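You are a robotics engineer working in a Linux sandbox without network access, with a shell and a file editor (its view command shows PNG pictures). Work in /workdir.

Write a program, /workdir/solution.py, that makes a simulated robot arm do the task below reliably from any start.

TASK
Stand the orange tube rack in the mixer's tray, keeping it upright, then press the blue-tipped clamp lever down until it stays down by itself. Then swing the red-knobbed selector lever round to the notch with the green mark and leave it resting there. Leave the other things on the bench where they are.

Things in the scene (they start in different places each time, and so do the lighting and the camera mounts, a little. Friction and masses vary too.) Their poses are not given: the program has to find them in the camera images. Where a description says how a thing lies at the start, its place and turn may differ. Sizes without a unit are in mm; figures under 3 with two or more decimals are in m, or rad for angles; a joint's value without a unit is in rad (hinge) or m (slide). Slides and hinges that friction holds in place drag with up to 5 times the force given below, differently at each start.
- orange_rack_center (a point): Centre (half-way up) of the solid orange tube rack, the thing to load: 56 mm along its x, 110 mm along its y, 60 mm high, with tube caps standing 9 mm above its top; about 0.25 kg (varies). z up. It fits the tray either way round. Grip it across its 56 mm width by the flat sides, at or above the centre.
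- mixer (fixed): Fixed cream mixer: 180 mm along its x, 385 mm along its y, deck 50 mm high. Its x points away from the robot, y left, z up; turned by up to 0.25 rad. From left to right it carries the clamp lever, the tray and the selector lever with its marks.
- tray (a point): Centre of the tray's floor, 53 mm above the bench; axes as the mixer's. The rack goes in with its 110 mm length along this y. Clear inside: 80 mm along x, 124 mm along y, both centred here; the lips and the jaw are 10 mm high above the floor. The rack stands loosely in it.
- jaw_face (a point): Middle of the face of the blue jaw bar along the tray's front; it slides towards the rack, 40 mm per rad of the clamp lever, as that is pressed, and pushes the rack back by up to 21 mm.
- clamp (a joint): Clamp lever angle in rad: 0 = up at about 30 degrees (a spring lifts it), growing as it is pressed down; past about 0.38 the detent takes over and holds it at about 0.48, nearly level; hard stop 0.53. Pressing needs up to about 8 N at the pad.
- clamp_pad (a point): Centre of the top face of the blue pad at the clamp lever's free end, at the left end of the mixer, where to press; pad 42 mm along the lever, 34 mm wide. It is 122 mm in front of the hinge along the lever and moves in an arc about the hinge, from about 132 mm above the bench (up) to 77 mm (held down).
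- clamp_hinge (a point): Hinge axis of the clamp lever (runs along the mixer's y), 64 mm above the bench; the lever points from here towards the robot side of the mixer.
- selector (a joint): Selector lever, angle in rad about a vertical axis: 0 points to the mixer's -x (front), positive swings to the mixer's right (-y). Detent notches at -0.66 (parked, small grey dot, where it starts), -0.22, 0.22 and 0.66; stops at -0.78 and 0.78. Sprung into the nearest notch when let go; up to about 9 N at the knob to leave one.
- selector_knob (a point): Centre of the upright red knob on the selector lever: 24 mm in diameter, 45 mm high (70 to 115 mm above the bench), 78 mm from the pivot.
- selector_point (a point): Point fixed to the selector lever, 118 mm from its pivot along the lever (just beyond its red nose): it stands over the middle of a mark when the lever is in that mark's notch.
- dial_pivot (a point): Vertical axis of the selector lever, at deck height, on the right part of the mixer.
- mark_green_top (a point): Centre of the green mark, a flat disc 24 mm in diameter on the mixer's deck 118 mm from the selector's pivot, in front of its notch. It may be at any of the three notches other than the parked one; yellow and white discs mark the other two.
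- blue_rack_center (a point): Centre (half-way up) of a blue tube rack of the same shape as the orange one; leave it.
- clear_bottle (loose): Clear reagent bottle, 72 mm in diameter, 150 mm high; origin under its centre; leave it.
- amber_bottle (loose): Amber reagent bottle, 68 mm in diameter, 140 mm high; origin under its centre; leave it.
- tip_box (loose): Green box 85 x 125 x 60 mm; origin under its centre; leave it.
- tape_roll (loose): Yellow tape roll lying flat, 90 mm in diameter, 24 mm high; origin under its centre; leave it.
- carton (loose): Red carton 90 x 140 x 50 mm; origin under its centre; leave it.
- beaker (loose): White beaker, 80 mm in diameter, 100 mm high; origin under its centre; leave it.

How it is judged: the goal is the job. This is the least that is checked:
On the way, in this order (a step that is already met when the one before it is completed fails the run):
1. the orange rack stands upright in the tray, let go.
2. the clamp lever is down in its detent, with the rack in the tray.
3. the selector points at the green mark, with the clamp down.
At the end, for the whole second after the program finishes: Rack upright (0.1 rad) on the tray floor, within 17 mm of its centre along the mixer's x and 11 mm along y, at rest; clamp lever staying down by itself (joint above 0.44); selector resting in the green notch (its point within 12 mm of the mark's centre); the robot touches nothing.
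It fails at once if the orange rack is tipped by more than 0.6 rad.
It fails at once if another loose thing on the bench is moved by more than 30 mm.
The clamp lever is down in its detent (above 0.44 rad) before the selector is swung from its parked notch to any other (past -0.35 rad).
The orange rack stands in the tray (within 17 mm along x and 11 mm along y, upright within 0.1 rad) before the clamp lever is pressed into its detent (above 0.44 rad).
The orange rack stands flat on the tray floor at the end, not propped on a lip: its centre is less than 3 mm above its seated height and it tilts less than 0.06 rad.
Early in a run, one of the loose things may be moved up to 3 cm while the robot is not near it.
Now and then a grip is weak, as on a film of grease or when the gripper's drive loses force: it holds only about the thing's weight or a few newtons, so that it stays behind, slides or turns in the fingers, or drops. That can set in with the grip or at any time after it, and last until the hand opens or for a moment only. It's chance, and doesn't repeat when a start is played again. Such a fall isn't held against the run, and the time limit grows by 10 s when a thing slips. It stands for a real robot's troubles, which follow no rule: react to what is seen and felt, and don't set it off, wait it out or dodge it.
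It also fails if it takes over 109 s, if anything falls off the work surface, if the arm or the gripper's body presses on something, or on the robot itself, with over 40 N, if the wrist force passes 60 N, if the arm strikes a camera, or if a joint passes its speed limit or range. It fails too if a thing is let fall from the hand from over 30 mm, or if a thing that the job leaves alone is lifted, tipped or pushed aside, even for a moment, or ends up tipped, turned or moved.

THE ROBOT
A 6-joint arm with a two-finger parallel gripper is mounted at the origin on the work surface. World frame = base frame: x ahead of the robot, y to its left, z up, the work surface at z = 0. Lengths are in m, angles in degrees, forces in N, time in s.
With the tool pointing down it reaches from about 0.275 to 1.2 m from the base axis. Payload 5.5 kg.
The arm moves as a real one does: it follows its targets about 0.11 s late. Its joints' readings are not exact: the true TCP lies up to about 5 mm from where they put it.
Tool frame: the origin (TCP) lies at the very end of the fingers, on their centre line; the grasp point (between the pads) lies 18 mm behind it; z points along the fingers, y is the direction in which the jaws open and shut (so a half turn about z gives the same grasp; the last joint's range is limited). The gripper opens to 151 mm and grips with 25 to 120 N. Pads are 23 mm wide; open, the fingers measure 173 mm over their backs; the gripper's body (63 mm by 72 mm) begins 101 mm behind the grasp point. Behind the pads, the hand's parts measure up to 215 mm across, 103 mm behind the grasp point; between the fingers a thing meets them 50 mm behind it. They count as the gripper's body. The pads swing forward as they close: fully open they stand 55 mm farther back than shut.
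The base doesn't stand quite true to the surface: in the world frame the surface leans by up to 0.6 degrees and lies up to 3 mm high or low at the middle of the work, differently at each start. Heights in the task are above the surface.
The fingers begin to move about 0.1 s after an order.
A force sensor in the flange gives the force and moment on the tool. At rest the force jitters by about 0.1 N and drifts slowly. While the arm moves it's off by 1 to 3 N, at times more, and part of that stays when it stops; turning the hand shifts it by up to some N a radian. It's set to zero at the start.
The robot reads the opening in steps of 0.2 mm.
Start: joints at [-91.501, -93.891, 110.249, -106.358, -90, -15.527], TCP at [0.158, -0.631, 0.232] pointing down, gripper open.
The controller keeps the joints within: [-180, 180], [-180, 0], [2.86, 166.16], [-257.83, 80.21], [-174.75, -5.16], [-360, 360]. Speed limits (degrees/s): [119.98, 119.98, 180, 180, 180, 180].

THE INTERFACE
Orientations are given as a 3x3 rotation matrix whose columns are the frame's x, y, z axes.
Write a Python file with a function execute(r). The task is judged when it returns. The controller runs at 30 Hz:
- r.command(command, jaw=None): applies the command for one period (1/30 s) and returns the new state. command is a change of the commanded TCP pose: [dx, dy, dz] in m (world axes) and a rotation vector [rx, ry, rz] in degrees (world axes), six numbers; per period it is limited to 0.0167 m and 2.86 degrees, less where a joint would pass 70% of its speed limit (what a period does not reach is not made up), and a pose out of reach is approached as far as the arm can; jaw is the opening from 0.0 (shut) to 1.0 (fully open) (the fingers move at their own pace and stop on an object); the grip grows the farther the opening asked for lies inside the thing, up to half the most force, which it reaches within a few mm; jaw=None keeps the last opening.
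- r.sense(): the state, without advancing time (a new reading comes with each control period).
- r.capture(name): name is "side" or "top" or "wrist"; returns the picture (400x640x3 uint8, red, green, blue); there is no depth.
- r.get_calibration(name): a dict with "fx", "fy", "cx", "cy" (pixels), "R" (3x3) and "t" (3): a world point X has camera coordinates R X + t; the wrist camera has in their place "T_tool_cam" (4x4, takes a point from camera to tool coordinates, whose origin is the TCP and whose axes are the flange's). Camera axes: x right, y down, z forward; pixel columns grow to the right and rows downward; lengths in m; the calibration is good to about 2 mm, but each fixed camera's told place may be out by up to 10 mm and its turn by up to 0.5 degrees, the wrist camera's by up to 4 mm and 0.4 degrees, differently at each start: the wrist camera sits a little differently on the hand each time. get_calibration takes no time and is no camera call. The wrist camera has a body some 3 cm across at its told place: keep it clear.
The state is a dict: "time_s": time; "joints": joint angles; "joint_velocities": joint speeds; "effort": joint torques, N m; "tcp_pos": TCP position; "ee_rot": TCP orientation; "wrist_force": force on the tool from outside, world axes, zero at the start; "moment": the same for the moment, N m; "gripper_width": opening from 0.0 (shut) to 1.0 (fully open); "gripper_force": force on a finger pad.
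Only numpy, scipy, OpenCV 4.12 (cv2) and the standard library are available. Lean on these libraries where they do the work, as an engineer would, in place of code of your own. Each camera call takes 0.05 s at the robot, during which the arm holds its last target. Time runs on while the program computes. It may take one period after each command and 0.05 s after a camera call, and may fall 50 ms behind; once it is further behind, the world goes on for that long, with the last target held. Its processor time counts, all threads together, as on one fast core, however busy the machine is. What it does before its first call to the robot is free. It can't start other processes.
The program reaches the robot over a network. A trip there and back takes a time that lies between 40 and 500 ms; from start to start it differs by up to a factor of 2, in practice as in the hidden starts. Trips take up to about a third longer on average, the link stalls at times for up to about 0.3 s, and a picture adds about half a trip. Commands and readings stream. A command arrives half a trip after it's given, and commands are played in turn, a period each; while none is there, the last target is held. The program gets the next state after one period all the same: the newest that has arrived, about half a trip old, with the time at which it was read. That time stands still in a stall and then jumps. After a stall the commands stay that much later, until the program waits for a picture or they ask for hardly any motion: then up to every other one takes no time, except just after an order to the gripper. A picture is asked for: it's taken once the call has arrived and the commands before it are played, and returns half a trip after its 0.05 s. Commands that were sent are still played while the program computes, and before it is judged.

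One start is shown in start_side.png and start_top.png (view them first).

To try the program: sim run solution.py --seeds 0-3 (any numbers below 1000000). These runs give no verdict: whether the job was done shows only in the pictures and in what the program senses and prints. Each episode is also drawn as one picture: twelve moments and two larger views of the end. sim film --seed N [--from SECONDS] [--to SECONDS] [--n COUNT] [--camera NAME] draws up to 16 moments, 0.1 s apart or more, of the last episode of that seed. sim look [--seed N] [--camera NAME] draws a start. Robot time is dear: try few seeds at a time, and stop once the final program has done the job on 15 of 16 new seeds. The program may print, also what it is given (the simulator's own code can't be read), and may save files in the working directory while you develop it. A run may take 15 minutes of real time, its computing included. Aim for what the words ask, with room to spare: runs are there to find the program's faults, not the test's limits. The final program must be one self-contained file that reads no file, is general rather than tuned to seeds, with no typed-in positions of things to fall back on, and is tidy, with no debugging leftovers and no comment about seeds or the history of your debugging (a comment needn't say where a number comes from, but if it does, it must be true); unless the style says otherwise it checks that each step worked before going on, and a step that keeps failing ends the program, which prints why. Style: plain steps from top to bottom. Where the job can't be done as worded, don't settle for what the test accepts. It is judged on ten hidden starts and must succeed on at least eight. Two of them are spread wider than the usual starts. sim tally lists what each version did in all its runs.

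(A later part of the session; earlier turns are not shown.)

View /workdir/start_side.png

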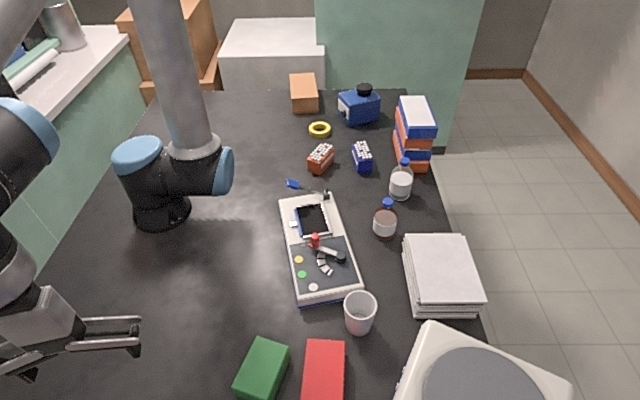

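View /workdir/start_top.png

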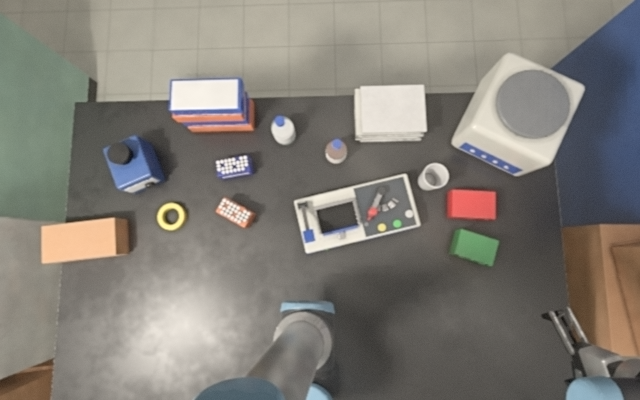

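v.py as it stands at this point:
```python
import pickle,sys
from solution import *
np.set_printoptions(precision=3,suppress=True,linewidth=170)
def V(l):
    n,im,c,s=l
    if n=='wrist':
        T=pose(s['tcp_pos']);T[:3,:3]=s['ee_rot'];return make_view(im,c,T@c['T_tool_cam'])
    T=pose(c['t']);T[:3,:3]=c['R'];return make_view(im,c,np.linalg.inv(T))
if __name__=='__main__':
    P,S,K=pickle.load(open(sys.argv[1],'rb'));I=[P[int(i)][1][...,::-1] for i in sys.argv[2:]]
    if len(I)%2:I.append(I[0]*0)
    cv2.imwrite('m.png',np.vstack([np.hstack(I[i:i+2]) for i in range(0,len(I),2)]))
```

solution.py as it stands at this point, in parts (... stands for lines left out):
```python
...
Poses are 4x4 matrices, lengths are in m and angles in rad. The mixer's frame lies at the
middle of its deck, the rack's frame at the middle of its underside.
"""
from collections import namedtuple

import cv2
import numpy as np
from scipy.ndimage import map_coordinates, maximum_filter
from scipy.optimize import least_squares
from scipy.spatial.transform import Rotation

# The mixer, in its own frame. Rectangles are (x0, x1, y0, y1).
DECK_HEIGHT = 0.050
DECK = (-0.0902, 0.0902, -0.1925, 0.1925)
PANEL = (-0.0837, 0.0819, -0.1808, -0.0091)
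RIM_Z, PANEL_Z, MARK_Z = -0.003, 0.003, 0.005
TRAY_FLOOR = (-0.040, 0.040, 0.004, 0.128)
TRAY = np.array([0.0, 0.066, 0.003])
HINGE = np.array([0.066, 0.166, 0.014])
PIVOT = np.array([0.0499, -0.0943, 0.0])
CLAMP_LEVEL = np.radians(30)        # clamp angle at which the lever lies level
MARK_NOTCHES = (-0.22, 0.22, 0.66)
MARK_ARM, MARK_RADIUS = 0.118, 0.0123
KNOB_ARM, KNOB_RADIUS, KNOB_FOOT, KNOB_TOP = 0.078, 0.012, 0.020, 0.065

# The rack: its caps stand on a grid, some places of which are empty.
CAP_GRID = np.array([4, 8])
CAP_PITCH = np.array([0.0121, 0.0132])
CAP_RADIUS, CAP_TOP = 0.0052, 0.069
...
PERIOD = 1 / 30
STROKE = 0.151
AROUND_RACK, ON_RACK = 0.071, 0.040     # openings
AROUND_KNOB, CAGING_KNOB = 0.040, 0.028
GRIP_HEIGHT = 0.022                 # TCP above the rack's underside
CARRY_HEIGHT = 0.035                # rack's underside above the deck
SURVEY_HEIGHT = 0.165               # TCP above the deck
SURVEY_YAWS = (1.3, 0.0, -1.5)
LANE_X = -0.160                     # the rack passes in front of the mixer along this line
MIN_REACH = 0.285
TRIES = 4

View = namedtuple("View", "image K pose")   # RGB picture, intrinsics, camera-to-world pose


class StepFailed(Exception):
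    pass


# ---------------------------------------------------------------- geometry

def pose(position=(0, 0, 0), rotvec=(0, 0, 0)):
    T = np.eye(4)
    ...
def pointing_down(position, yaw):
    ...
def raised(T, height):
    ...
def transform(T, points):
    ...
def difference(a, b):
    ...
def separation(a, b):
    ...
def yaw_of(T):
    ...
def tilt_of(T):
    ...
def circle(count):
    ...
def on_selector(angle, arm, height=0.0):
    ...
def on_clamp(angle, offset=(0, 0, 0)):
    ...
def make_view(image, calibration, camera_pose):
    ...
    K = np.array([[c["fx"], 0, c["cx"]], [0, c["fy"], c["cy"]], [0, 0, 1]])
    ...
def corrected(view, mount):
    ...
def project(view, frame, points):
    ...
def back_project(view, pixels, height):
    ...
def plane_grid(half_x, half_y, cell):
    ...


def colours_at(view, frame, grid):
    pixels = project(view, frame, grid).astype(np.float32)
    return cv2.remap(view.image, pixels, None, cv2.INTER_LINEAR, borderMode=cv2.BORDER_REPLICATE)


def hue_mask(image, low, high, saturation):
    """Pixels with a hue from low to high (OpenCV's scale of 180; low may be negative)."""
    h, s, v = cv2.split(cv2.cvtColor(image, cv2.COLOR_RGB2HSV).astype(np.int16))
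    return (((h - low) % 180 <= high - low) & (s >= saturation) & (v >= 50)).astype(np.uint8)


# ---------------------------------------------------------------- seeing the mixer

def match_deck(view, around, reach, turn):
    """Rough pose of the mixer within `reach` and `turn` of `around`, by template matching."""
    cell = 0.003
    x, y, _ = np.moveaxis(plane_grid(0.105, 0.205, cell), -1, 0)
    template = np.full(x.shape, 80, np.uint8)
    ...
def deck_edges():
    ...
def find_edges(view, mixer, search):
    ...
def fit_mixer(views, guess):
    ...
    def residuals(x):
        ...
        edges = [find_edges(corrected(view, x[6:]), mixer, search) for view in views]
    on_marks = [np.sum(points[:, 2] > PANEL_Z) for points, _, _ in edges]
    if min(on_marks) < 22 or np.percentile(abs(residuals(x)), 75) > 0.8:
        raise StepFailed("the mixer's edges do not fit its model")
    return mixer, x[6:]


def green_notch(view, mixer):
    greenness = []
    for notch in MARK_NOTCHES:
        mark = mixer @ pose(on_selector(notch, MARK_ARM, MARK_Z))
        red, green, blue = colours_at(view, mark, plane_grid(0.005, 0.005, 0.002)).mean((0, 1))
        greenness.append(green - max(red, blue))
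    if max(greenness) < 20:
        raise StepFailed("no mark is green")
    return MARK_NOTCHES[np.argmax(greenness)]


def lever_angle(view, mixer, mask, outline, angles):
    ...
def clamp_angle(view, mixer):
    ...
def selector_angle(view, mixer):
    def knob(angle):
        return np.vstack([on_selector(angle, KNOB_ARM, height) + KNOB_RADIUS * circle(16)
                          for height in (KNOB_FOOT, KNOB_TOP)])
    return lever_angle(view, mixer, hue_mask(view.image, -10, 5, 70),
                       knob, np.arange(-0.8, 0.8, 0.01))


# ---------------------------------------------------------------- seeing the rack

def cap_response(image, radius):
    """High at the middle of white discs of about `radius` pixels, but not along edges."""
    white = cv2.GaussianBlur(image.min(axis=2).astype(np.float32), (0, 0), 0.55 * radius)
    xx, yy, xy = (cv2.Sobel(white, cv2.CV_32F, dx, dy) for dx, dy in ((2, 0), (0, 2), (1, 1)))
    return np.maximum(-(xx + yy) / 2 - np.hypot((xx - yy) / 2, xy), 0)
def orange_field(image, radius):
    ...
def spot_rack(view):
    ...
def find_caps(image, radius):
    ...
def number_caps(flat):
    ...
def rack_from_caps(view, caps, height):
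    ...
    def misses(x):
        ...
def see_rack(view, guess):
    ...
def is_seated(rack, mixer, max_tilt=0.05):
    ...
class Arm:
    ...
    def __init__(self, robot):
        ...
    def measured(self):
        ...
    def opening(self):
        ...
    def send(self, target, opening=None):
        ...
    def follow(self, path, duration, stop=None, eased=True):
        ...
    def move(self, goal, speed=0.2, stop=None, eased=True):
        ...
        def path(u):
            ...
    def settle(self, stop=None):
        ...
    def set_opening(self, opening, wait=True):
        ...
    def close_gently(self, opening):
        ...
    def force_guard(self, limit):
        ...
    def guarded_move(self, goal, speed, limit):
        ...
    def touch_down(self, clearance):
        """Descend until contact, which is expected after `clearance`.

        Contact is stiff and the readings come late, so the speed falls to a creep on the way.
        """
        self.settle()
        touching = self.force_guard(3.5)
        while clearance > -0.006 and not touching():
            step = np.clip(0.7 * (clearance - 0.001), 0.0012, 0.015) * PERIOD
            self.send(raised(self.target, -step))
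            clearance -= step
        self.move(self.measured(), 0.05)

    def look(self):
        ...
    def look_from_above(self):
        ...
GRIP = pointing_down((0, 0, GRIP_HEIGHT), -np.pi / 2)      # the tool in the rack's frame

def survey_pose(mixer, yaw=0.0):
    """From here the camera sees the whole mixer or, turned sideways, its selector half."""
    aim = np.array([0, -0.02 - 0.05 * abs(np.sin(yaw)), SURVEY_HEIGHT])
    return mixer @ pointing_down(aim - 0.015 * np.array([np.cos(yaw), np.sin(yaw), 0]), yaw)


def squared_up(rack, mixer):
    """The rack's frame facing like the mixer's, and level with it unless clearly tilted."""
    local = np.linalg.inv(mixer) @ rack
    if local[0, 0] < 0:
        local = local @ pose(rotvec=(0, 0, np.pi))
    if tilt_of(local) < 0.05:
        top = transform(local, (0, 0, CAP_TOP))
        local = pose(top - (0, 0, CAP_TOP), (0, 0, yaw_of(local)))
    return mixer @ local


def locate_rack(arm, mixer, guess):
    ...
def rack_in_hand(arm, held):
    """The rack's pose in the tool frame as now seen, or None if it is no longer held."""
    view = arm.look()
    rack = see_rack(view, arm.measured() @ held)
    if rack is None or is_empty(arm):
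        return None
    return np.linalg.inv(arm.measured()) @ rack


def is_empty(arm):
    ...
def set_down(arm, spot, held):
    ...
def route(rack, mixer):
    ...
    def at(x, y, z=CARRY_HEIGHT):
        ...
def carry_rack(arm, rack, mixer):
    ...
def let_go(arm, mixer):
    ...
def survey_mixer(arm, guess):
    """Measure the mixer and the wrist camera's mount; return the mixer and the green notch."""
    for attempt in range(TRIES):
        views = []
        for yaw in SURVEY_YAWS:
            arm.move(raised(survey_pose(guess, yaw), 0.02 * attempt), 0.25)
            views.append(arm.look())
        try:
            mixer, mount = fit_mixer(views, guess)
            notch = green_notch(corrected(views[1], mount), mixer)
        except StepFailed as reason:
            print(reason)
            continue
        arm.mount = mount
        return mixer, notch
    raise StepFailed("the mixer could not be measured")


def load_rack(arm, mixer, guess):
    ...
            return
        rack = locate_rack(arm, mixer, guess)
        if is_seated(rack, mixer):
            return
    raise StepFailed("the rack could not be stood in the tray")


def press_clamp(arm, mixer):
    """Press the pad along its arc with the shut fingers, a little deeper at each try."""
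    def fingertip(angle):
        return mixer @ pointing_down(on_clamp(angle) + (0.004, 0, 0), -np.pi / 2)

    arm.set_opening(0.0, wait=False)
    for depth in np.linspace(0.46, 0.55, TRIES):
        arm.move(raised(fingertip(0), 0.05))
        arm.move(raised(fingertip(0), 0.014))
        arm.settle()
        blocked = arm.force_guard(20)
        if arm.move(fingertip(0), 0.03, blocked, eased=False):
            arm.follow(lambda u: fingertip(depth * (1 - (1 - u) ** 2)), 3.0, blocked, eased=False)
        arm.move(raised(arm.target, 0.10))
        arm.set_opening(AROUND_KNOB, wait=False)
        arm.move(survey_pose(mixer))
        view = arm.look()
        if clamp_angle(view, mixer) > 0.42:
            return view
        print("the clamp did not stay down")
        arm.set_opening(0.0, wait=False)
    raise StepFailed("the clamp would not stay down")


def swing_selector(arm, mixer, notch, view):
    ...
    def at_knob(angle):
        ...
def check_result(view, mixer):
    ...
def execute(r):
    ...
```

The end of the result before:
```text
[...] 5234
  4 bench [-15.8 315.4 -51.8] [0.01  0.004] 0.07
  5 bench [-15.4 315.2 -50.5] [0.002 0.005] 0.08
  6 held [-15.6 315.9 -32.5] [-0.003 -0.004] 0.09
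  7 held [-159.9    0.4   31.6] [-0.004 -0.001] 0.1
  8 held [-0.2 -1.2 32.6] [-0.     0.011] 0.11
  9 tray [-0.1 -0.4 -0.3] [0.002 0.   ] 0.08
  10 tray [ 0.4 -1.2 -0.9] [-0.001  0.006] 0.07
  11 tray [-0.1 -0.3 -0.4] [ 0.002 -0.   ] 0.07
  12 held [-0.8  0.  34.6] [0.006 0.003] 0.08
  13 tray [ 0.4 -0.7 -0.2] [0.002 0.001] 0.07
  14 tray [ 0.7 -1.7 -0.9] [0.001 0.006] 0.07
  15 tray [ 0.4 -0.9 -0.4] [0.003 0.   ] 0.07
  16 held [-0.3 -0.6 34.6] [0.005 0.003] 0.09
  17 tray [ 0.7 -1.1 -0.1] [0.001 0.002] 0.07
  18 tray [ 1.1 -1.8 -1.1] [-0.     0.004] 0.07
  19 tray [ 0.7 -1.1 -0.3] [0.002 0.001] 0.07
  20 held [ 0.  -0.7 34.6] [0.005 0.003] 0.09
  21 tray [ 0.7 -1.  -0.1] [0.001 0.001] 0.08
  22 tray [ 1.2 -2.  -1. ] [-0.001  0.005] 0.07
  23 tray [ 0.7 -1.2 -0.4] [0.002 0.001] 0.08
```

```bash
cd /workdir; python3 - <<'E'
s=open('solution.py').read()
def rep(a,b):
    global s
    assert s.count(a)==1,a
    s=s.replace(a,b)
rep("    return np.linalg.inv(arm.measured()) @ rack\n","    return np.linalg.inv(arm.measured()) @ squared_up(rack, arm.measured() @ np.linalg.inv(GRIP))\n")
rep('''def squared_up(rack, mixer):
    """The rack's frame facing like the mixer's, and level with it unless clearly tilted."""
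    local = np.linalg.inv(mixer) @ rack''','''def squared_up(rack, frame):
    """The rack's pose facing the same way as `frame`, and level with it unless clearly tilted."""
    local = np.linalg.inv(frame) @ rack''')
rep("    return mixer @ local\n","    return frame @ local\n")
rep("if tilt_of(local) < 0.05:","if tilt_of(local) < 0.04:")
open('solution.py','w').write(s)
E
cat solution.py wrap.txt > dbg.py; sim run dbg.py --seeds 5,12,28,29,32 | grep -v -e guarded_move -e green_n
```

```text
seed 5: ran (43.58 s, 0.89 s of it while the program computed)
  peaks (forces smoothed over 0.04 s; joint_speed as a share of its limit): {'wrist_N': 8.58, 'joint_speed': 0.56}
  printed:
    8.8 fit_mixer [488.9 -41.   44.8] z[ 0.    -0.002] yaw-0.115[-1.   1.6  0.6 -1.3 -1.2  1.1]
    11.8 see_rack [-15.8 315.4 -51.8] z[0.01  0.004] yaw-0.364
    13.6 see_rack [-15.5 315.1 -50.5] z[0.003 0.005] yaw-0.365
    19.6 see_rack [-15.7 315.5 -32.3] z[-0.003 -0.001] yaw-0.367
    19.6 rack_in_hand [-0.4 -0.2  0.4] z[ 0. -0.] yaw-0.002 w54.9 F63
    23.5 see_rack [-160.2    0.8   31.4] z[ 0.002 -0.005] yaw0.002
    23.5 rack_in_hand [-0.4  0.2 -0. ] z[-0.  0.] yaw-0.000 w54.9 F63
    25.5 see_rack [-0.3 -0.1 32.2] z[ 0.003 -0.001] yaw0.001
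    25.5 rack_in_hand [-0.4 -0.   0.3] z[ 0. -0.] yaw0.000 w54.9 F63
    33.6 see_rack [-0.2  0.3 -0.4] z[ 0.002 -0.002] yaw0.001
    stopped: a lever is not to be seen
    d/run_5234.pkl
seed 12: ran (58.49 s, 0.89 s of it while the program computed)
  peaks (forces smoothed over 0.04 s; joint_speed as a share of its limit): {'wrist_N': 8.03, 'joint_speed': 0.54}
  printed:
    9.4 fit_mixer [611.3 -53.5  51.2] z[-0.007  0.009] yaw-0.167[-0.2  1.8  0.6  3.   2.4  2. ]
    13.1 see_rack [-181.9  376.2  -52.2] z[-0.017  0.01 ] yaw1.300
    14.9 see_rack [-183.   375.8  -51.7] z[-0.01   0.016] yaw1.301
    21.1 see_rack [-184.4  375.8  -33.5] z[-0.004  0.006] yaw1.299
    21.1 rack_in_hand [-0.6  0.7  0.5] z[-0.  0.] yaw-0.003 w54.9 F63
    26.3 see_rack [-160.1   -1.    32. ] z[0.004 0.009] yaw0.001
    26.3 rack_in_hand [-0.2  0.3  0.8] z[0. 0.] yaw-0.002 w54.9 F63
    28.4 see_rack [ 0.2 -0.7 31.9] z[-0.004  0.01 ] yaw0.000
    28.4 rack_in_hand [-0.2  0.3  0.7] z[-0.  0.] yaw-0.002 w54.9 F63
    38.5 see_rack [ 0.5 -1.7  0.1] z[-0.002  0.014] yaw-0.001
    47.4 clamp_angle 0.48
    47.4 selector_angle -0.665
    57.0 selector_angle -0.23
    57.0 see_rack [ 6.7 -2.1 -1.4] z[0.006 0.009] yaw-3.139
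    57.0 clamp_angle 0.48
    done: rack seated, clamp down, selector at the green mark
    d/run_67271.pkl
seed 28: ran (55.02 s, 0.95 s of it while the program computed)
  peaks (forces smoothed over 0.04 s; joint_speed as a share of its limit): {'wrist_N': 8.34, 'joint_speed': 0.55}
  printed:
    8.2 fit_mixer [ 483.3 -146.    48.9] z[-0.002  0.002] yaw-0.243[ 2.2  0.2  0.1 -6.2 -3.6  3.4]
    12.1 see_rack [-193.3  467.8  -53.2] z[-0.015 -0.001] yaw1.125
    13.7 see_rack [-193.9  467.9  -52.5] z[-0.011 -0.002] yaw1.125
    19.6 see_rack [-195.1  467.2  -34.5] z[-0.004  0.002] yaw1.124
    19.6 rack_in_hand [-0.5  0.5  0.2] z[-0. -0.] yaw-0.001 w54.9 F63
    24.1 see_rack [-159.1   -0.4   32.3] z[-0.009  0.008] yaw-0.001
    24.1 rack_in_hand [-0.   0.5  0.7] z[0. 0.] yaw-0.001 w54.9 F63
    26.1 see_rack [ 0.6 -0.4 31.9] z[-0.012  0.006] yaw-0.000
    26.1 rack_in_hand [-0.   0.5  0.9] z[ 0. -0.] yaw-0.001 w54.9 F63
    34.4 see_rack [ 0.2 -1.5 -0.4] z[-0.006  0.015] yaw-0.002
    42.8 clamp_angle 0.478
    42.8 selector_angle -0.655
    53.5 selector_angle 0.66
    53.6 see_rack [ 6.  -2.  -1.4] z[0.017 0.011] yaw-3.138
    53.6 clamp_angle 0.478
    done: rack seated, clamp down, selector at the green mark
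    d/run_27111.pkl
seed 29: ran (58.52 s, 0.91 s of it while the program computed)
  peaks (forces smoothed over 0.04 s; joint_speed as a share of its limit): {'wrist_N': 7.33, 'joint_speed': 0.53}
  printed:
    8.9 fit_mixer [ 498.9 -211.7   52. ] z[0.001 0.013] yaw-0.125[ 0.9 -2.9 -0.9 -2.1 -3.3  7.7]
    13.2 see_rack [ 36.1 545.4 -52.7] z[ 0.006 -0.007] yaw-1.209
    15.2 see_rack [ 36.2 545.4 -52.4] z[-0.003 -0.004] yaw-1.211
    21.2 see_rack [ 34.1 545.6 -33.2] z[ 0.007 -0.004] yaw-1.212
    21.2 rack_in_hand [-0.9 -0.9  1.4] z[-0.  0.] yaw-0.001 w54.9 F63
    26.9 see_rack [-159.8    0.2   31.7] z[-0.003 -0.   ] yaw-0.001
    26.9 rack_in_hand [-0.7 -0.9  1.3] z[-0.  0.] yaw-0.002 w54.9 F63
    28.9 see_rack [ 0.1 -0.1 32. ] z[-0.004  0.002] yaw0.000
    28.9 rack_in_hand [-0.7 -1.   1.6] z[-0. -0.] yaw-0.002 w54.9 F63
    37.2 see_rack [ 0.7  0.2 -0.5] z[-0.01   0.008] yaw-0.001
    45.8 clamp_angle 0.465
    45.8 selector_angle -0.66
    57.0 selector_angle 0.67
    57.0 see_rack [ 5.7 -0.3 -1.8] z[0.005 0.004] yaw-3.141
    57.0 clamp_angle 0.465
    done: rack seated, clamp down, selector at the green mark
    d/run_9739.pkl
seed 32: ran (76.14 s, 1.3 s of it while the program computed)
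  peaks (forces smoothed over 0.04 s; joint_speed as a share of its limit): {'wrist_N': 9.84, 'joint_speed': 0.56}
  printed:
    9.4 fit_mixer [480.  -48.5  50.3] z[-0.002  0.006] yaw-0.097[ 0.2 -0.7 -0.2 -1.7  1.9 -1.3]
    12.9 see_rack [-109.3  358.   -51.1] z[-0.003  0.004] yaw-0.619
    14.9 see_rack [-110.2  358.3  -51.1] z[-0.002  0.002] yaw-0.617
    21.3 see_rack [-111.1  358.   -49.6] z[-0.     0.002] yaw-0.620
    21.3 rack_in_hand [ -0.5  -0.6 -16.5] z[ 0. -0.] yaw-0.003 w55.8 F8
    the rack slipped by 17 mm and 0.00 rad
    30.3 see_rack [-110.4  358.3  -51. ] z[0.    0.002] yaw-0.620
    31.9 see_rack [-110.3  358.   -51.3] z[0.007 0.005] yaw-0.620
    33.7 see_rack [-110.5  358.1  -50.7] z[0.001 0.004] yaw-0.620
    39.8 see_rack [-111.8  357.5  -31.8] z[0.005 0.006] yaw-0.621
    39.8 rack_in_hand [-0.5 -0.8  1.1] z[0. 0.] yaw-0.001 w54.9 F63
    44.1 see_rack [-160.2    1.5   30.4] z[ 0.001 -0.009] yaw0.000
    44.1 rack_in_hand [-0.6  0.1 -0.3] z[0. 0.] yaw-0.001 w54.9 F63
    46.3 see_rack [-0.4  1.  31.5] z[ 0.002 -0.011] yaw0.000
    46.3 rack_in_hand [-0.6  0.3 -0.6] z[-0.  0.] yaw-0.000 w54.9 F63
    55.5 see_rack [ 0.2 -0.5  0.2] z[-0.004  0.005] yaw0.001
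    64.2 clamp_angle 0.505
    64.2 selector_angle -0.665
    74.6 selector_angle 0.22
    74.6 see_rack [ 6.7 -1.3 -0.9] z[0.006 0.005] yaw-3.139
    74.6 clamp_angle 0.505
    done: rack seated, clamp down, selector at the green mark
    d/run_97920.pkl
seed 5 drawn, picture: /workdir/pics/film_14_5.png
seed 12 drawn, picture: /workdir/pics/film_14_12.png
seed 28 drawn, picture: /workdir/pics/film_14_28.png
seed 29 drawn, picture: /workdir/pics/film_14_29.png
seed 32 drawn, picture: /workdir/pics/film_14_32.png
5 run
```

```bash
cd /workdir; python3 - <<'E'
from v import *
o=[]
for f in ('5234','97920','9739','27111'):
  P,S,K=pickle.load(open(f'd/run_{f}.pkl','rb'));v=corrected(V(P[-1]),K['mount']);m=K['m']
  im=v.image.copy();pad=[(x,y,z) for x in (-.021,.021) for y in (-.017,.017) for z in (-.008,0)]
  for a in (0,.48): cv2.polylines(im,[cv2.convexHull(np.int32(project(v,m,on_clamp(a,pad))))],True,(255,255,0))
  c=project(v,m,on_clamp(.48)).astype(int);print(cv2.cvtColor(v.image,cv2.COLOR_RGB2HSV)[c[1],c[0]],v.image[c[1],c[0]])
  o.append(im[...,::-1])
cv2.imwrite('m.png',np.vstack([np.hstack(o[:2]),np.hstack(o[2:])]))
E
```

View /workdir/m.png

```text
[114  27 238] [213 218 238]
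[113  76 205] [144 159 205]
[112 115 193] [106 128 193]
[112 124 193] [ 99 125 193]
```

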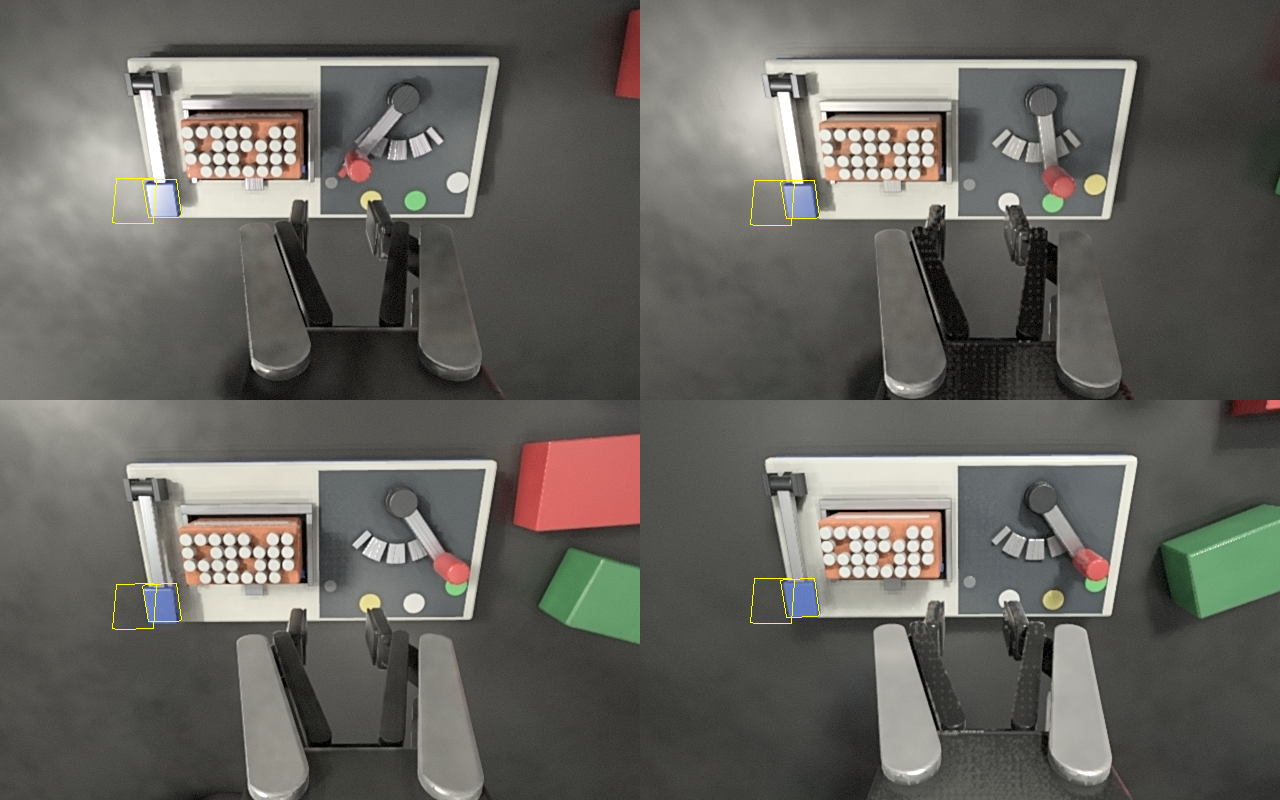

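```bash
cd /workdir; python3 - <<'E'
s=open('solution.py').read()
def rep(a,b):
    global s
    assert s.count(a)==1,a
    s=s.replace(a,b)
a=s.index('def hue_mask');b=s.index('# ---------------------------------------------------------------- seeing the mixer')
s=s[:a]+'''def tinted(image, channel, other, low, high):
    """0..1 as one colour channel exceeds another by low..high; a faint tint survives glare."""
    excess = image[..., channel].astype(np.float32) - image[..., other]
    return np.clip((excess - low) / (high - low), 0, 1)


'''+s[b:]
a=s.index('def green_notch');b=s.index('# ---------------------------------------------------------------- seeing the rack')
s=s[:a]+'''def green_notch(views, mixer):
    greenness = []
    for notch in MARK_NOTCHES:
        mark = mixer @ pose(on_selector(notch, MARK_ARM, MARK_Z))
        patches = [colours_at(view, mark, plane_grid(0.005, 0.005, 0.002)) for view in views]
        red, green, blue = np.mean(patches, axis=(0, 1, 2))
        greenness.append(green - max(red, blue))
    if max(greenness) < 15:
        raise StepFailed("no mark is green")
    return MARK_NOTCHES[np.argmax(greenness)]


def lever_angle(view, mixer, colour, outline, angles):
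    """The angle at which a lever's `outline(angle)` best covers its colour; None if unclear."""
    fits = []
    for angle in angles:
        hull = cv2.convexHull(np.int32(16 * project(view, mixer, outline(angle))))
        shape = cv2.fillConvexPoly(np.zeros(colour.shape, np.uint8), hull, 1, shift=4)
        fits.append(cv2.mean(colour, shape)[0])
    fits = gaussian_filter1d(fits, 2)
    return angles[fits.argmax()] if fits.max() > 0.75 else None


def clamp_angle(view, mixer):
    pad = [(x, y, z) for x in (-0.021, 0.021) for y in (-0.017, 0.017) for z in (-0.008, 0)]
    return lever_angle(view, mixer, tinted(view.image, 2, 0, 5, 25),
                       lambda angle: on_clamp(angle, pad), np.arange(-0.1, 0.65, 0.01))


def selector_angle(view, mixer):
    def knob(angle):
        return np.vstack([on_selector(angle, KNOB_ARM, height) + KNOB_RADIUS * circle(16)
                          for height in (KNOB_FOOT, KNOB_TOP)])
    return lever_angle(view, mixer, tinted(view.image, 0, 1, 20, 45),
                       knob, np.arange(-0.85, 0.85, 0.01))


'''+s[b:]
rep("import map_coordinates,","import gaussian_filter1d, map_coordinates,")
rep("green_notch(corrected(views[1], mount), mixer)","green_notch([corrected(view, mount) for view in views], mixer)")
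rep("clearance > -0.006","clearance > -0.004")
rep("arm.move(raised(survey_pose(guess, yaw), 0.02 * attempt), 0.25)","arm.move(pose(shift) @ survey_pose(guess, yaw), 0.25)")
rep("    for attempt in range(TRIES):\n","    for shift in VIEW_SHIFTS:\n")
rep("LANE_X = -0.160 ","VIEW_SHIFTS = ((0, 0, 0), (0.04, -0.06, 0.04), (-0.03, 0.03, 0.05))     # out of a lamp's glare\nLANE_X = -0.160 ")
a=s.index('def press_clamp')
s=s[:a]+'''def inspect(arm, mixer):
    """Look down on the loaded mixer, from another place if something is unclear."""
    clamp = selector = None
    for shift in VIEW_SHIFTS:
        arm.move(pose(shift) @ survey_pose(mixer))
        view = arm.look()
        clamp = clamp_angle(view, mixer) if clamp is None else clamp
        selector = selector_angle(view, mixer) if selector is None else selector
        if clamp is not None and selector is not None:
            return Reading(clamp, selector, see_rack(view, mixer @ pose(TRAY)))
    raise StepFailed("the levers are not to be seen")


def press_clamp(arm, mixer):
    """Press the pad along its arc with the shut fingers, a little deeper at each try."""
    def fingertip(angle):
        return mixer @ pointing_down(on_clamp(angle) + (0.004, 0, 0), -np.pi / 2)

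    for depth in (0.45, 0.48, 0.51):
        arm.set_opening(0.0, wait=False)
        arm.move(raised(fingertip(0), 0.05))
        arm.move(raised(fingertip(0), 0.014))
        arm.settle()
        blocked = arm.force_guard(20)
        if arm.move(fingertip(0), 0.03, blocked, eased=False):
            arm.follow(lambda u: fingertip(depth * (1 - (1 - u) ** 2)), 3.0, blocked, eased=False)
        arm.move(raised(arm.target, 0.10))
        arm.set_opening(AROUND_KNOB, wait=False)
        reading = inspect(arm, mixer)
        if reading.clamp > CLAMP_DOWN:
            return reading
        print("the clamp did not stay down")
    raise StepFailed("the clamp would not stay down")


def swing_selector(arm, mixer, start, notch):
    """Cage the knob loosely between the pads and lead it round its arc."""
    def at_knob(angle):
        return mixer @ pointing_down(on_selector(angle, KNOB_ARM, KNOB_TOP - 0.028), angle)

    for _ in range(TRIES):
        arm.move(raised(at_knob(start), 0.06))
        if arm.guarded_move(at_knob(start), 0.03, 10):
            arm.set_opening(CAGING_KNOB)
            arm.follow(lambda u: at_knob(start + u * (notch - start)),
                       0.8 + 2.0 * abs(notch - start), arm.force_guard(35))
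            arm.settle()
            arm.set_opening(AROUND_KNOB)
        arm.move(raised(arm.target, 0.06), 0.1)
        reading = inspect(arm, mixer)
        if abs(reading.selector - notch) < 0.06:
            return reading
        start = reading.selector
        print(f"the selector rests at {start:.2f} rad, not at {notch:.2f}")
    raise StepFailed("the selector would not rest in the green notch")


def check_result(reading, mixer):
    if reading.rack is None or not is_seated(reading.rack, mixer, max_tilt=0.06):
        raise StepFailed("the rack is no longer seen seated in the tray")
    if reading.clamp < CLAMP_DOWN:
        raise StepFailed("the clamp has come up again")


def execute(r):
    arm = Arm(r)
    try:
        overview = arm.look_from_above()
        rough_mixer = match_deck(overview, pose((0.6, 0, DECK_HEIGHT)), 0.4, 0.45)
        rough_rack = spot_rack(overview)
        mixer, notch = survey_mixer(arm, rough_mixer)
        load_rack(arm, mixer, rough_rack)
        reading = press_clamp(arm, mixer)
        reading = swing_selector(arm, mixer, reading.selector, notch)
        check_result(reading, mixer)
        print("done: rack seated, clamp down, selector at the green mark")
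    except StepFailed as reason:
        print(f"stopped: {reason}")
'''
rep('''camera-to-world pose
''','''camera-to-world pose
Reading = namedtuple("Reading", "clamp selector rack")      # two angles and a pose
''')
rep("MARK_NOTCHES = (","CLAMP_DOWN = 0.42                   # seen above this angle, the lever is in its detent\nMARK_NOTCHES = (")
open('solution.py','w').write(s)
E
sed -i 's/lambda o,a:round(o,3)/lambda o,a:o and round(o,3)/' wrap.txt
python3 - <<'E'
from v import *
import glob, solution as S
g=S.gaussian_filter1d
def gg(f,s):
    o=g(f,s);print(f'({o.max():.2f})',end=' ');return o
S.gaussian_filter1d=gg
for f in glob.glob('d/run_*.pkl'):
  P,_,K=pickle.load(open(f,'rb'));m=K['m'];print(f,end=' ')
  for i in (2,-1):
    v=corrected(V(P[i]),K['mount'])
    for fn in (clamp_angle,selector_angle): a=fn(v,m);print(a and round(a,2),end=' | ')
  print()
E
```

```text
d/run_3960.pkl 
Traceback (most recent call last):
  File "<stdin>", line 10, in <module>
  File "/workdir/solution.py", line 120, in corrected
    return view._replace(pose=view.pose @ pose(mount[:3], mount[3:]))
                                          ~~~~^^^^^^^^^^^^^^^^^^^^^^
  File "/workdir/solution.py", line 60, in pose
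    T[:3, :3] = Rotation.from_rotvec(rotvec).as_matrix()
                ~~~~~~~~~~~~~~~~~~~~^^^^^^^^
  File "scipy/spatial/transform/_rotation.pyx", line 1280, in scipy.spatial.transform._rotation.Rotation.from_rotvec
ValueError: Expected `rot_vec` to have shape (3,) or (N, 3), got (4,)
```

```bash
cd /workdir; rm d/run_3960.pkl d/run_40135.pkl; cat > t8.py <<'E'
from v import *
import glob, solution as S
g=S.gaussian_filter1d
def gg(f,s):
    o=g(f,s);print(f'({o.max():.2f})',end=' ');return o
S.gaussian_filter1d=gg
for f in glob.glob('d/run_*.pkl'):
  P,_,K=pickle.load(open(f,'rb'));m=K['m'];print(f,end=' ')
  for i in (2,-1):
    v=corrected(V(P[i]),K['mount'])
    for fn in (clamp_angle,selector_angle): a=fn(v,m);print(a and round(a,2),end=' | ')
  print()
E
python3 t8.py
```

```text
d/run_5234.pkl (0.88) 0.01 | (0.83) -0.66 | (0.79) 0.49 | (0.81) -0.66 | 
d/run_27111.pkl (0.93) 0.02 | (0.89) -0.65 | (0.94) 0.49 | (0.86) 0.67 | 
d/run_89582.pkl (0.92) 0.01 | (0.77) -0.66 | (0.92) 0.48 | (0.76) -0.22 | 
d/run_7695.pkl (0.65) None | (0.87) -0.66 | (0.92) 0.48 | (0.86) 0.66 | 
d/run_67271.pkl (0.93) 0.02 | (0.82) -0.65 | (0.93) 0.49 | (0.77) -0.22 | 
d/run_97920.pkl (0.88) 0.01 | (0.80) -0.66 | (0.89) 0.48 | (0.82) 0.22 | 
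d/run_8883.pkl (0.90) 0.01 | (0.82) -0.66 | (0.91) 0.48 | (0.80) 0.22 | 
d/run_9739.pkl (0.91) 0.01 | (0.87) -0.66 | (0.92) 0.45 | (0.87) 0.67 |
```

```bash
cd /workdir; sed -i 's/fits.max() > 0.75/fits.max() > 0.5/; s/CLAMP_DOWN = 0.42/CLAMP_DOWN = 0.40/' solution.py
mk(){ cat solution.py wrap.txt > $1; cat >> $1 <<E

_cmd=_R.command
def _c(s,c,j=None):
    global MIN_REACH
    if not hasattr(s,'n'): s.n=0; s.k=0
    if len(s.pics)==$2:
        s.k+=1
        if s.k==$3: j=0.40; print('INJECT'); MIN_REACH=$4
        if s.k==$3+$5: j=ON_RACK/STROKE
    return _cmd(s,c,j)
_R.command=_c
E
}
mk injA.py 7 50 0.9 8; mk injB.py 8 24 0.285 8
sim run injA.py --seeds 40 | grep -v -e green_n;  sim run injB.py --seeds 41 | grep -v -e green_n
```

```text
seed 40: ran (72.35 s, 1.34 s of it while the program computed)
  peaks (forces smoothed over 0.04 s; joint_speed as a share of its limit): {'wrist_N': 12.55, 'joint_speed': 0.54}
  printed:
    9.1 fit_mixer [ 571.3 -145.4   46.2] z[0.005 0.009] yaw-0.230[ 2.9 -1.2 -0.4  2.1 -0.2  7.7]
    13.2 see_rack [-198.9  469.7  -51.5] z[-0.015  0.002] yaw0.668
    15.3 see_rack [-200.4  469.   -50.8] z[-0.007  0.004] yaw0.669
    18.2 guarded_move True 0.0
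    21.5 see_rack [-201.   469.2  -32.4] z[-0.006 -0.004] yaw0.669
    21.5 rack_in_hand [-0.4  0.1  0.5] z[-0. -0.] yaw-0.000 w54.9 F63
    INJECT
    the rack dropped out of the fingers
    27.4 see_rack [-141.   320.4  -53.2] z[-0.011 -0.012] yaw0.965
    28.5 see_rack [-140.8  320.3  -53.2] z[-0.014 -0.01 ] yaw0.964
    31.0 see_rack [-142.7  318.6  -51.9] z[-0.009  0.001] yaw0.965
    33.9 guarded_move True 0.0
    37.4 see_rack [-143.5  318.3  -33.5] z[-0.008  0.001] yaw0.965
    37.4 rack_in_hand [-0.4  0.4  0.6] z[0. 0.] yaw-0.000 w54.9 F63
    42.5 see_rack [-0.6 -0.7 32.1] z[0.004 0.008] yaw0.001
    42.5 rack_in_hand [-0.5  0.3  0.8] z[-0. -0.] yaw0.001 w54.9 F63
    51.3 see_rack [-0. -0. -1.] z[0.004 0.003] yaw0.002
    60.2 clamp_angle 0.5
    60.2 selector_angle -0.66
    60.3 see_rack [ 6.6 -1.3 -1.8] z[0.011 0.006] yaw-3.140
    64.1 guarded_move True 0.0
    70.7 clamp_angle 0.5
    70.7 selector_angle 0.22
    70.9 see_rack [ 6.5 -1.1 -1.8] z[0.012 0.004] yaw-3.140
    done: rack seated, clamp down, selector at the green mark
    d/run_99522.pkl
seed 40 drawn, picture: /workdir/pics/film_15_40.png
1 run
seed 41: stopped at 24.54 s: the force at the wrist passed 60 N (24.54 s, 0.68 s of it while the program computed)
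  peaks (forces smoothed over 0.04 s; joint_speed as a share of its limit): {'wrist_N': 63.4, 'joint_speed': 0.56}
  printed:
    8.7 fit_mixer [593.2 -87.7  52.5] z[-0.     0.013] yaw0.157[ 0.6  2.6  0.9  5.3 -4.   0.5]
    11.8 see_rack [-119.4  320.8  -53.8] z[0.    0.008] yaw-0.867
    13.6 see_rack [-120.7  321.2  -52.6] z[0.006 0.006] yaw-0.866
    16.4 guarded_move True 0.0
    19.4 see_rack [-120.9  321.4  -34.5] z[0.001 0.   ] yaw-0.867
    19.4 rack_in_hand [-0.2 -0.2  0.4] z[-0.  0.] yaw-0.000 w54.9 F63
    23.2 see_rack [-160.2    0.3   31.5] z[-0.001 -0.002] yaw-0.000
    23.2 rack_in_hand [-0.3 -0.2  0.1] z[-0. -0.] yaw-0.001 w54.9 F63
    INJECT
    d/run_7628.pkl
seed 41 drawn, picture: /workdir/pics/film_16_41.png
1 run
```

```bash
cd /workdir; sim film --seed 41 --from 23.6 --to 24.54 --n 8 --camera side; python3 -c "
from v import *
P,S,K=pickle.load(open('d/run_7628.pkl','rb'))
for x,c,j in S[-32:]:
  print(round(x['time_s'],2),transform(np.linalg.inv(K['m']),x['tcp_pos'])*1e3,x['wrist_force'].round(1),round(x['gripper_width']*151,1),round(x['gripper_force']),j)"; ls -t pics | head -1
```

```text
picture: /workdir/pics/part_0_41.png
23.4 [-160.006   66.433   56.373] [-0.4 -0.3 -3.3] 54.9 63 None
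23.45 [-159.675   66.476   56.312] [-1.1 -0.7 -3.4] 54.9 63 None
23.48 [-158.927   66.475   56.315] [-1.6 -0.7 -3.5] 54.9 63 None
23.52 [-157.179   66.464   56.335] [-0.5  0.1 -4.1] 54.9 63 None
23.55 [-156.      66.424   56.375] [ 1.  -0.  -3.7] 54.9 63 None
23.58 [-154.594   66.386   56.413] [-1.   0.2 -2.8] 54.9 63 None
23.6 [-153.742   66.406   56.403] [-1.5  0.  -2.7] 54.9 63 None
23.62 [-152.701   66.424   56.384] [-2.2  0.1 -3.2] 54.9 63 None
23.65 [-149.968   66.442   56.369] [-2.4 -0.5 -3.1] 54.9 63 None
23.71 [-143.288   66.416   56.425] [-1.2 -1.3 -3.4] 54.9 63 None
23.73 [-141.014   66.398   56.448] [-1.4 -0.8 -3.6] 54.9 63 None
23.76 [-136.057   66.365   56.49 ] [-1.7 -0.6 -2.8] 54.9 63 None
23.8 [-129.19    66.329   56.541] [-2.  -0.1 -2.5] 54.9 63 None
23.83 [-123.245   66.308   56.568] [-1.3 -0.8 -1.4] 54.9 63 None
23.85 [-120.142   66.301   56.579] [-1.3 -1.3 -1.4] 54.9 63 None
23.88 [-113.696   66.278   56.609] [-0.7 -0.9 -2.5] 54.9 63 None
23.96 [-98.336  66.25   56.652] [-0.7  0.  -2.6] 54.9 63 None
23.99 [-91.246  66.24   56.666] [-0.2 -0.4 -2.6] 54.9 63 0.4
24.02 [-84.071  66.231  56.679] [ 0.1 -0.8 -3.4] 54.9 63 None
24.06 [-76.861  66.221  56.692] [-0.6 -0.  -3.7] 54.9 63 None
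24.09 [-69.679  66.216  56.697] [-0.1 -0.  -2.9] 54.9 63 None
24.12 [-62.57   66.213  56.7  ] [-0.5  0.  -3.5] 54.9 63 None
24.16 [-55.595  66.211  56.699] [-0.9  1.2 -3.7] 54.9 63 None
24.19 [-48.791  66.216  56.705] [-0.2  1.1 -3.4] 54.9 63 None
24.2 [-47.126  66.212  56.705] [-0.8  1.  -3.6] 54.9 63 None
24.23 [-40.634  66.22   56.697] [-0.1  0.2 -2.9] 54.9 63 0.26490066225165565
24.27 [-32.959  66.225  56.685] [ 0.9  0.2 -1.5] 56.2 2 None
24.31 [-27.143  66.177  56.763] [ 0.2 -0.5  0.3] 59.7 0 None
24.35 [-20.464  66.116  56.88 ] [-0.  -1.3 -4.6] 60.4 3 None
24.39 [-14.583  66.114  56.915] [ 0.2 -0.4  0. ] 60.4 0 None
24.43 [-10.59   66.105  56.916] [0.6 0.3 0.4] 60.4 0 None
24.46 [-7.215 66.103 56.904] [-6.5 -0.2  3.8] 60.4 4 None
part_0_41.png
```

View /workdir/pics/part_0_41.png

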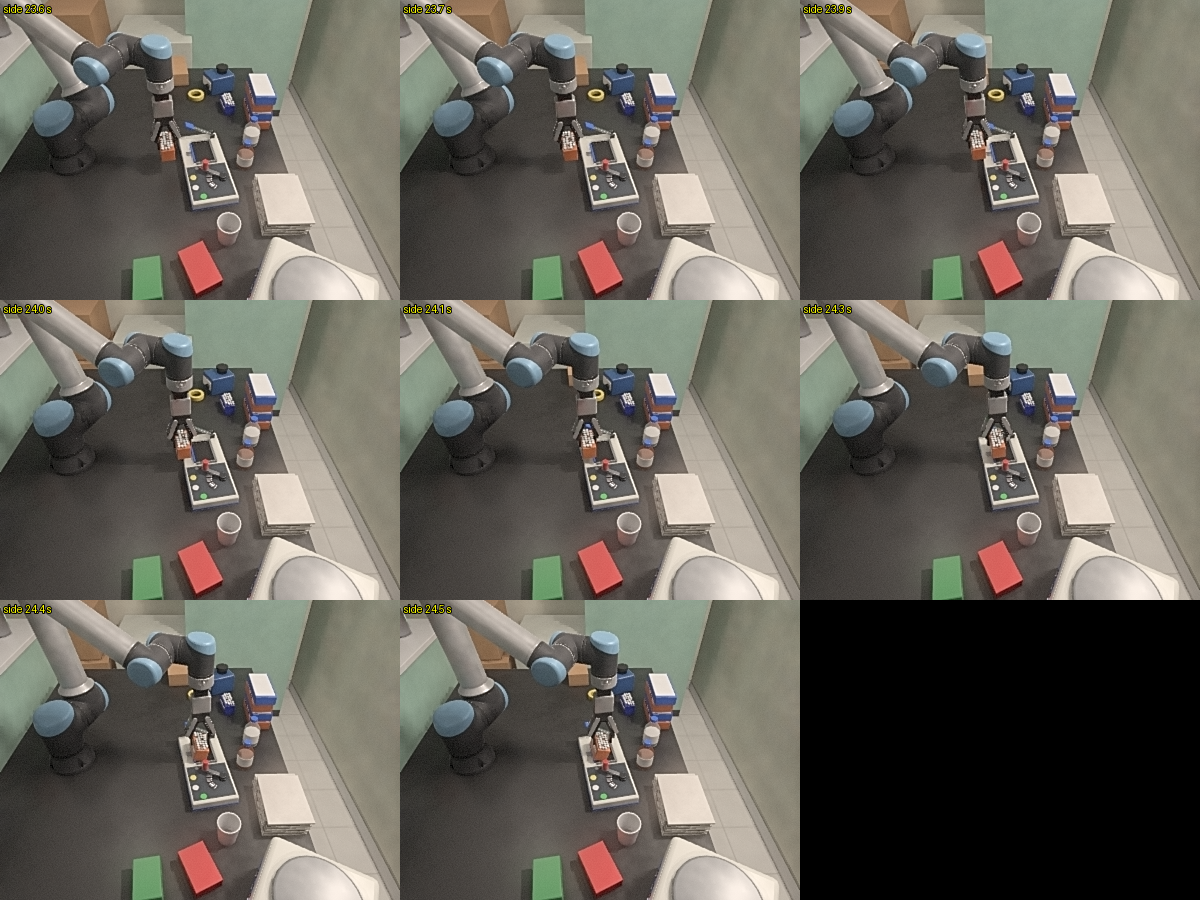

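```bash
cd /workdir; cat solution.py wrap.txt > dbg.py; sim run dbg.py --seeds 0,50-54 | grep -v -e green_n -e see_rack -e guarded -e _angle; cat > g.py <<'E'
from v import *
import glob
for f in sys.argv[1:] or glob.glob('d/run_*.pkl'):
  P,S,K=pickle.load(open(f,'rb'));o=[];last=None
  for x,c,j in S:
    w=x['gripper_width']*151;F=x['gripper_force']
    if 41<w<57 and (F>3 or last) and (last is None or abs(F-last)>4): o.append(f"{x['time_s']:.1f}:{F:.0f}/{w:.1f}");last=F
    if w>60: last=None
  print(f,' '.join(o))
E
python3 g.py
```

```text
seed 0: ran (57.41 s, 0.9 s of it while the program computed)
  peaks (forces smoothed over 0.04 s; joint_speed as a share of its limit): {'wrist_N': 7.17, 'joint_speed': 0.51}
  printed:
    9.1 fit_mixer [ 516.7 -227.6   50.7] z[ 0.001 -0.001] yaw-0.248[-1.7 -2.4 -0.8  0.5  3.7  5.4]
    20.8 rack_in_hand [-0.6  0.3 -0.1] z[ 0. -0.] yaw-0.001 w54.9 F63
    25.3 rack_in_hand [-0.6  0.3  0. ] z[-0. -0.] yaw-0.000 w54.9 F63
    27.7 rack_in_hand [-0.6  0.4 -0.3] z[-0. -0.] yaw0.000 w54.9 F63
    done: rack seated, clamp down, selector at the green mark
    d/run_3960.pkl
seed 50: ran (56.06 s, 1.13 s of it while the program computed)
  peaks (forces smoothed over 0.04 s; joint_speed as a share of its limit): {'wrist_N': 9.88, 'joint_speed': 0.54}
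  printed:
    9.1 fit_mixer [532.4  18.7  47. ] z[ 0.007 -0.001] yaw0.230[-2.5 -0.  -0.   0.1  3.6 -1.3]
    20.1 rack_in_hand [-0.7  0.5  0.5] z[-0.  0.] yaw-0.001 w54.9 F63
    24.3 rack_in_hand [-0.7  0.5  0.6] z[ 0. -0.] yaw-0.000 w54.9 F63
    26.3 rack_in_hand [-0.7  0.5  0.6] z[ 0. -0.] yaw-0.000 w54.9 F63
    done: rack seated, clamp down, selector at the green mark
    d/run_75410.pkl
seed 51: ran (69.77 s, 1.36 s of it while the program computed)
  peaks (forces smoothed over 0.04 s; joint_speed as a share of its limit): {'wrist_N': 8.3, 'joint_speed': 0.55}
  printed:
    8.4 fit_mixer [529.8 -76.4  43.8] z[-0.002  0.01 ] yaw-0.146[ 0.8 -0.6 -0.2 -4.8  2.6  4. ]
    19.1 rack_in_hand [ -0.5  -0.6 -17.1] z[-0. -0.] yaw-0.002 w55.8 F13
    the rack slipped by 17 mm and 0.00 rad
    34.2 rack_in_hand [-0.5 -0.6  0.7] z[-0.  0.] yaw-0.000 w54.9 F63
    38.5 rack_in_hand [-0.5 -0.5  1.3] z[ 0. -0.] yaw-0.000 w54.9 F63
    40.4 rack_in_hand [-0.5 -0.4  1. ] z[ 0. -0.] yaw0.000 w54.9 F63
    done: rack seated, clamp down, selector at the green mark
    d/run_4298.pkl
seed 52: ran (52.59 s, 1.02 s of it while the program computed)
  peaks (forces smoothed over 0.04 s; joint_speed as a share of its limit): {'wrist_N': 9.62, 'joint_speed': 0.56}
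  printed:
    8.8 fit_mixer [508.8 -83.9  43.7] z[0.002 0.002] yaw-0.255[ 0.7 -2.7 -0.9  3.6 -1.   4.3]
    19.4 rack_in_hand [-0.6  0.5 -0. ] z[0. 0.] yaw-0.001 w54.9 F63
    23.0 rack_in_hand [-0.4  0.4  0.1] z[ 0. -0.] yaw-0.001 w54.9 F63
    25.1 rack_in_hand [-0.5  0.4  0.1] z[-0.  0.] yaw-0.001 w54.9 F63
    done: rack seated, clamp down, selector at the green mark
    d/run_7850.pkl
seed 53: ran (53.48 s, 1.11 s of it while the program computed)
  peaks (forces smoothed over 0.04 s; joint_speed as a share of its limit): {'wrist_N': 8.49, 'joint_speed': 0.6}
  printed:
    8.9 fit_mixer [ 595.3 -107.5   47.3] z[0.003 0.006] yaw0.210[ 0.7  0.7  0.3 -0.4  0.6  0.8]
    20.0 rack_in_hand [-0.3 -0.1  0.4] z[0. 0.] yaw-0.001 w54.9 F63
    24.2 rack_in_hand [-0.6 -0.3  0.4] z[0. 0.] yaw-0.001 w54.9 F63
    26.2 rack_in_hand [-0.6 -0.3  0.4] z[-0.  0.] yaw-0.001 w54.9 F63
    done: rack seated, clamp down, selector at the green mark
    d/run_4600.pkl
seed 54: ran (53.65 s, 0.97 s of it while the program computed)
  peaks (forces smoothed over 0.04 s; joint_speed as a share of its limit): {'wrist_N': 11.88, 'joint_speed': 0.53}
  printed:
    8.9 fit_mixer [580.7 -65.2  44.8] z[0.001 0.   ] yaw0.032[ 1.8 -1.1 -0.4 -4.9  1.1  0.8]
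    19.7 rack_in_hand [-0.4  0.9 -0.1] z[-0.  0.] yaw-0.002 w54.9 F63
    24.2 rack_in_hand [-0.5  0.1  0.9] z[ 0. -0.] yaw-0.001 w54.9 F63
    26.2 rack_in_hand [-0.6  0.2  0.6] z[-0.  0.] yaw-0.002 w54.9 F63
    done: rack seated, clamp down, selector at the green mark
    d/run_56020.pkl
seed 0 drawn, picture: /workdir/pics/film_22_0.png
seed 50 drawn, picture: /workdir/pics/film_22_50.png
seed 51 drawn, picture: /workdir/pics/film_22_51.png
seed 52 drawn, picture: /workdir/pics/film_22_52.png
seed 53 drawn, picture: /workdir/pics/film_22_53.png
seed 54 drawn, picture: /workdir/pics/film_22_54.png
6 run
d/run_3960.pkl 18.7:36/55.3 18.7:44/55.3 18.7:58/55.1 18.8:63/54.9 34.9:2/56.4
d/run_56020.pkl 17.5:22/55.8 17.6:42/55.3 17.6:63/54.9
d/run_5234.pkl 17.4:37/55.3 17.4:59/55.1 17.5:63/54.9
d/run_7850.pkl 17.2:23/55.8 17.2:37/55.3 17.2:45/55.3 17.3:62/54.9 31.9:34/55.5
d/run_27111.pkl 17.4:3/56.2 17.5:23/55.8 17.5:44/55.3 17.5:63/54.9 32.7:33/55.5
d/run_89582.pkl 16.1:64/54.9 35.5:61/54.9 42.0:13/56.4
d/run_99522.pkl 19.2:37/55.3 19.2:59/55.1 19.3:63/54.9 34.9:22/55.8 35.0:45/55.3 35.1:63/54.9
d/run_7695.pkl 17.7:23/55.5 17.7:64/54.9 30.3:35/55.5
d/run_4600.pkl 17.9:23/55.8 17.9:62/54.9
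d/run_75410.pkl 18.0:37/55.3 18.0:59/55.1 18.1:63/54.9
d/run_7628.pkl 17.2:13/55.8 17.3:57/54.9 17.3:62/54.9 24.3:2/56.2
d/run_67271.pkl 18.8:13/55.8 18.8:36/55.3 18.9:63/54.9 35.6:35/55.5
d/run_4298.pkl 16.9:14/55.8 17.0:45/55.3 17.0:63/54.9 17.2:27/55.5 17.2:16/55.8 18.5:11/55.8 32.0:22/55.8 32.0:45/55.3 32.0:63/54.9
d/run_97920.pkl 18.8:23/55.8 18.8:44/55.3 18.9:63/54.9 19.0:20/55.8 19.1:11/55.8 20.3:7/56.0 37.6:21/55.8 37.6:44/55.3 37.7:63/54.9
d/run_8883.pkl 18.2:59/55.1 18.2:65/54.9 18.4:46/55.3 18.5:26/55.5 18.5:21/55.8 18.9:16/55.8 19.7:20/55.3 21.6:0/56.9 30.0:22/55.5 30.1:65/54.9 44.4:1/56.4
d/run_9739.pkl 19.1:63/54.9 35.3:35/55.5
```

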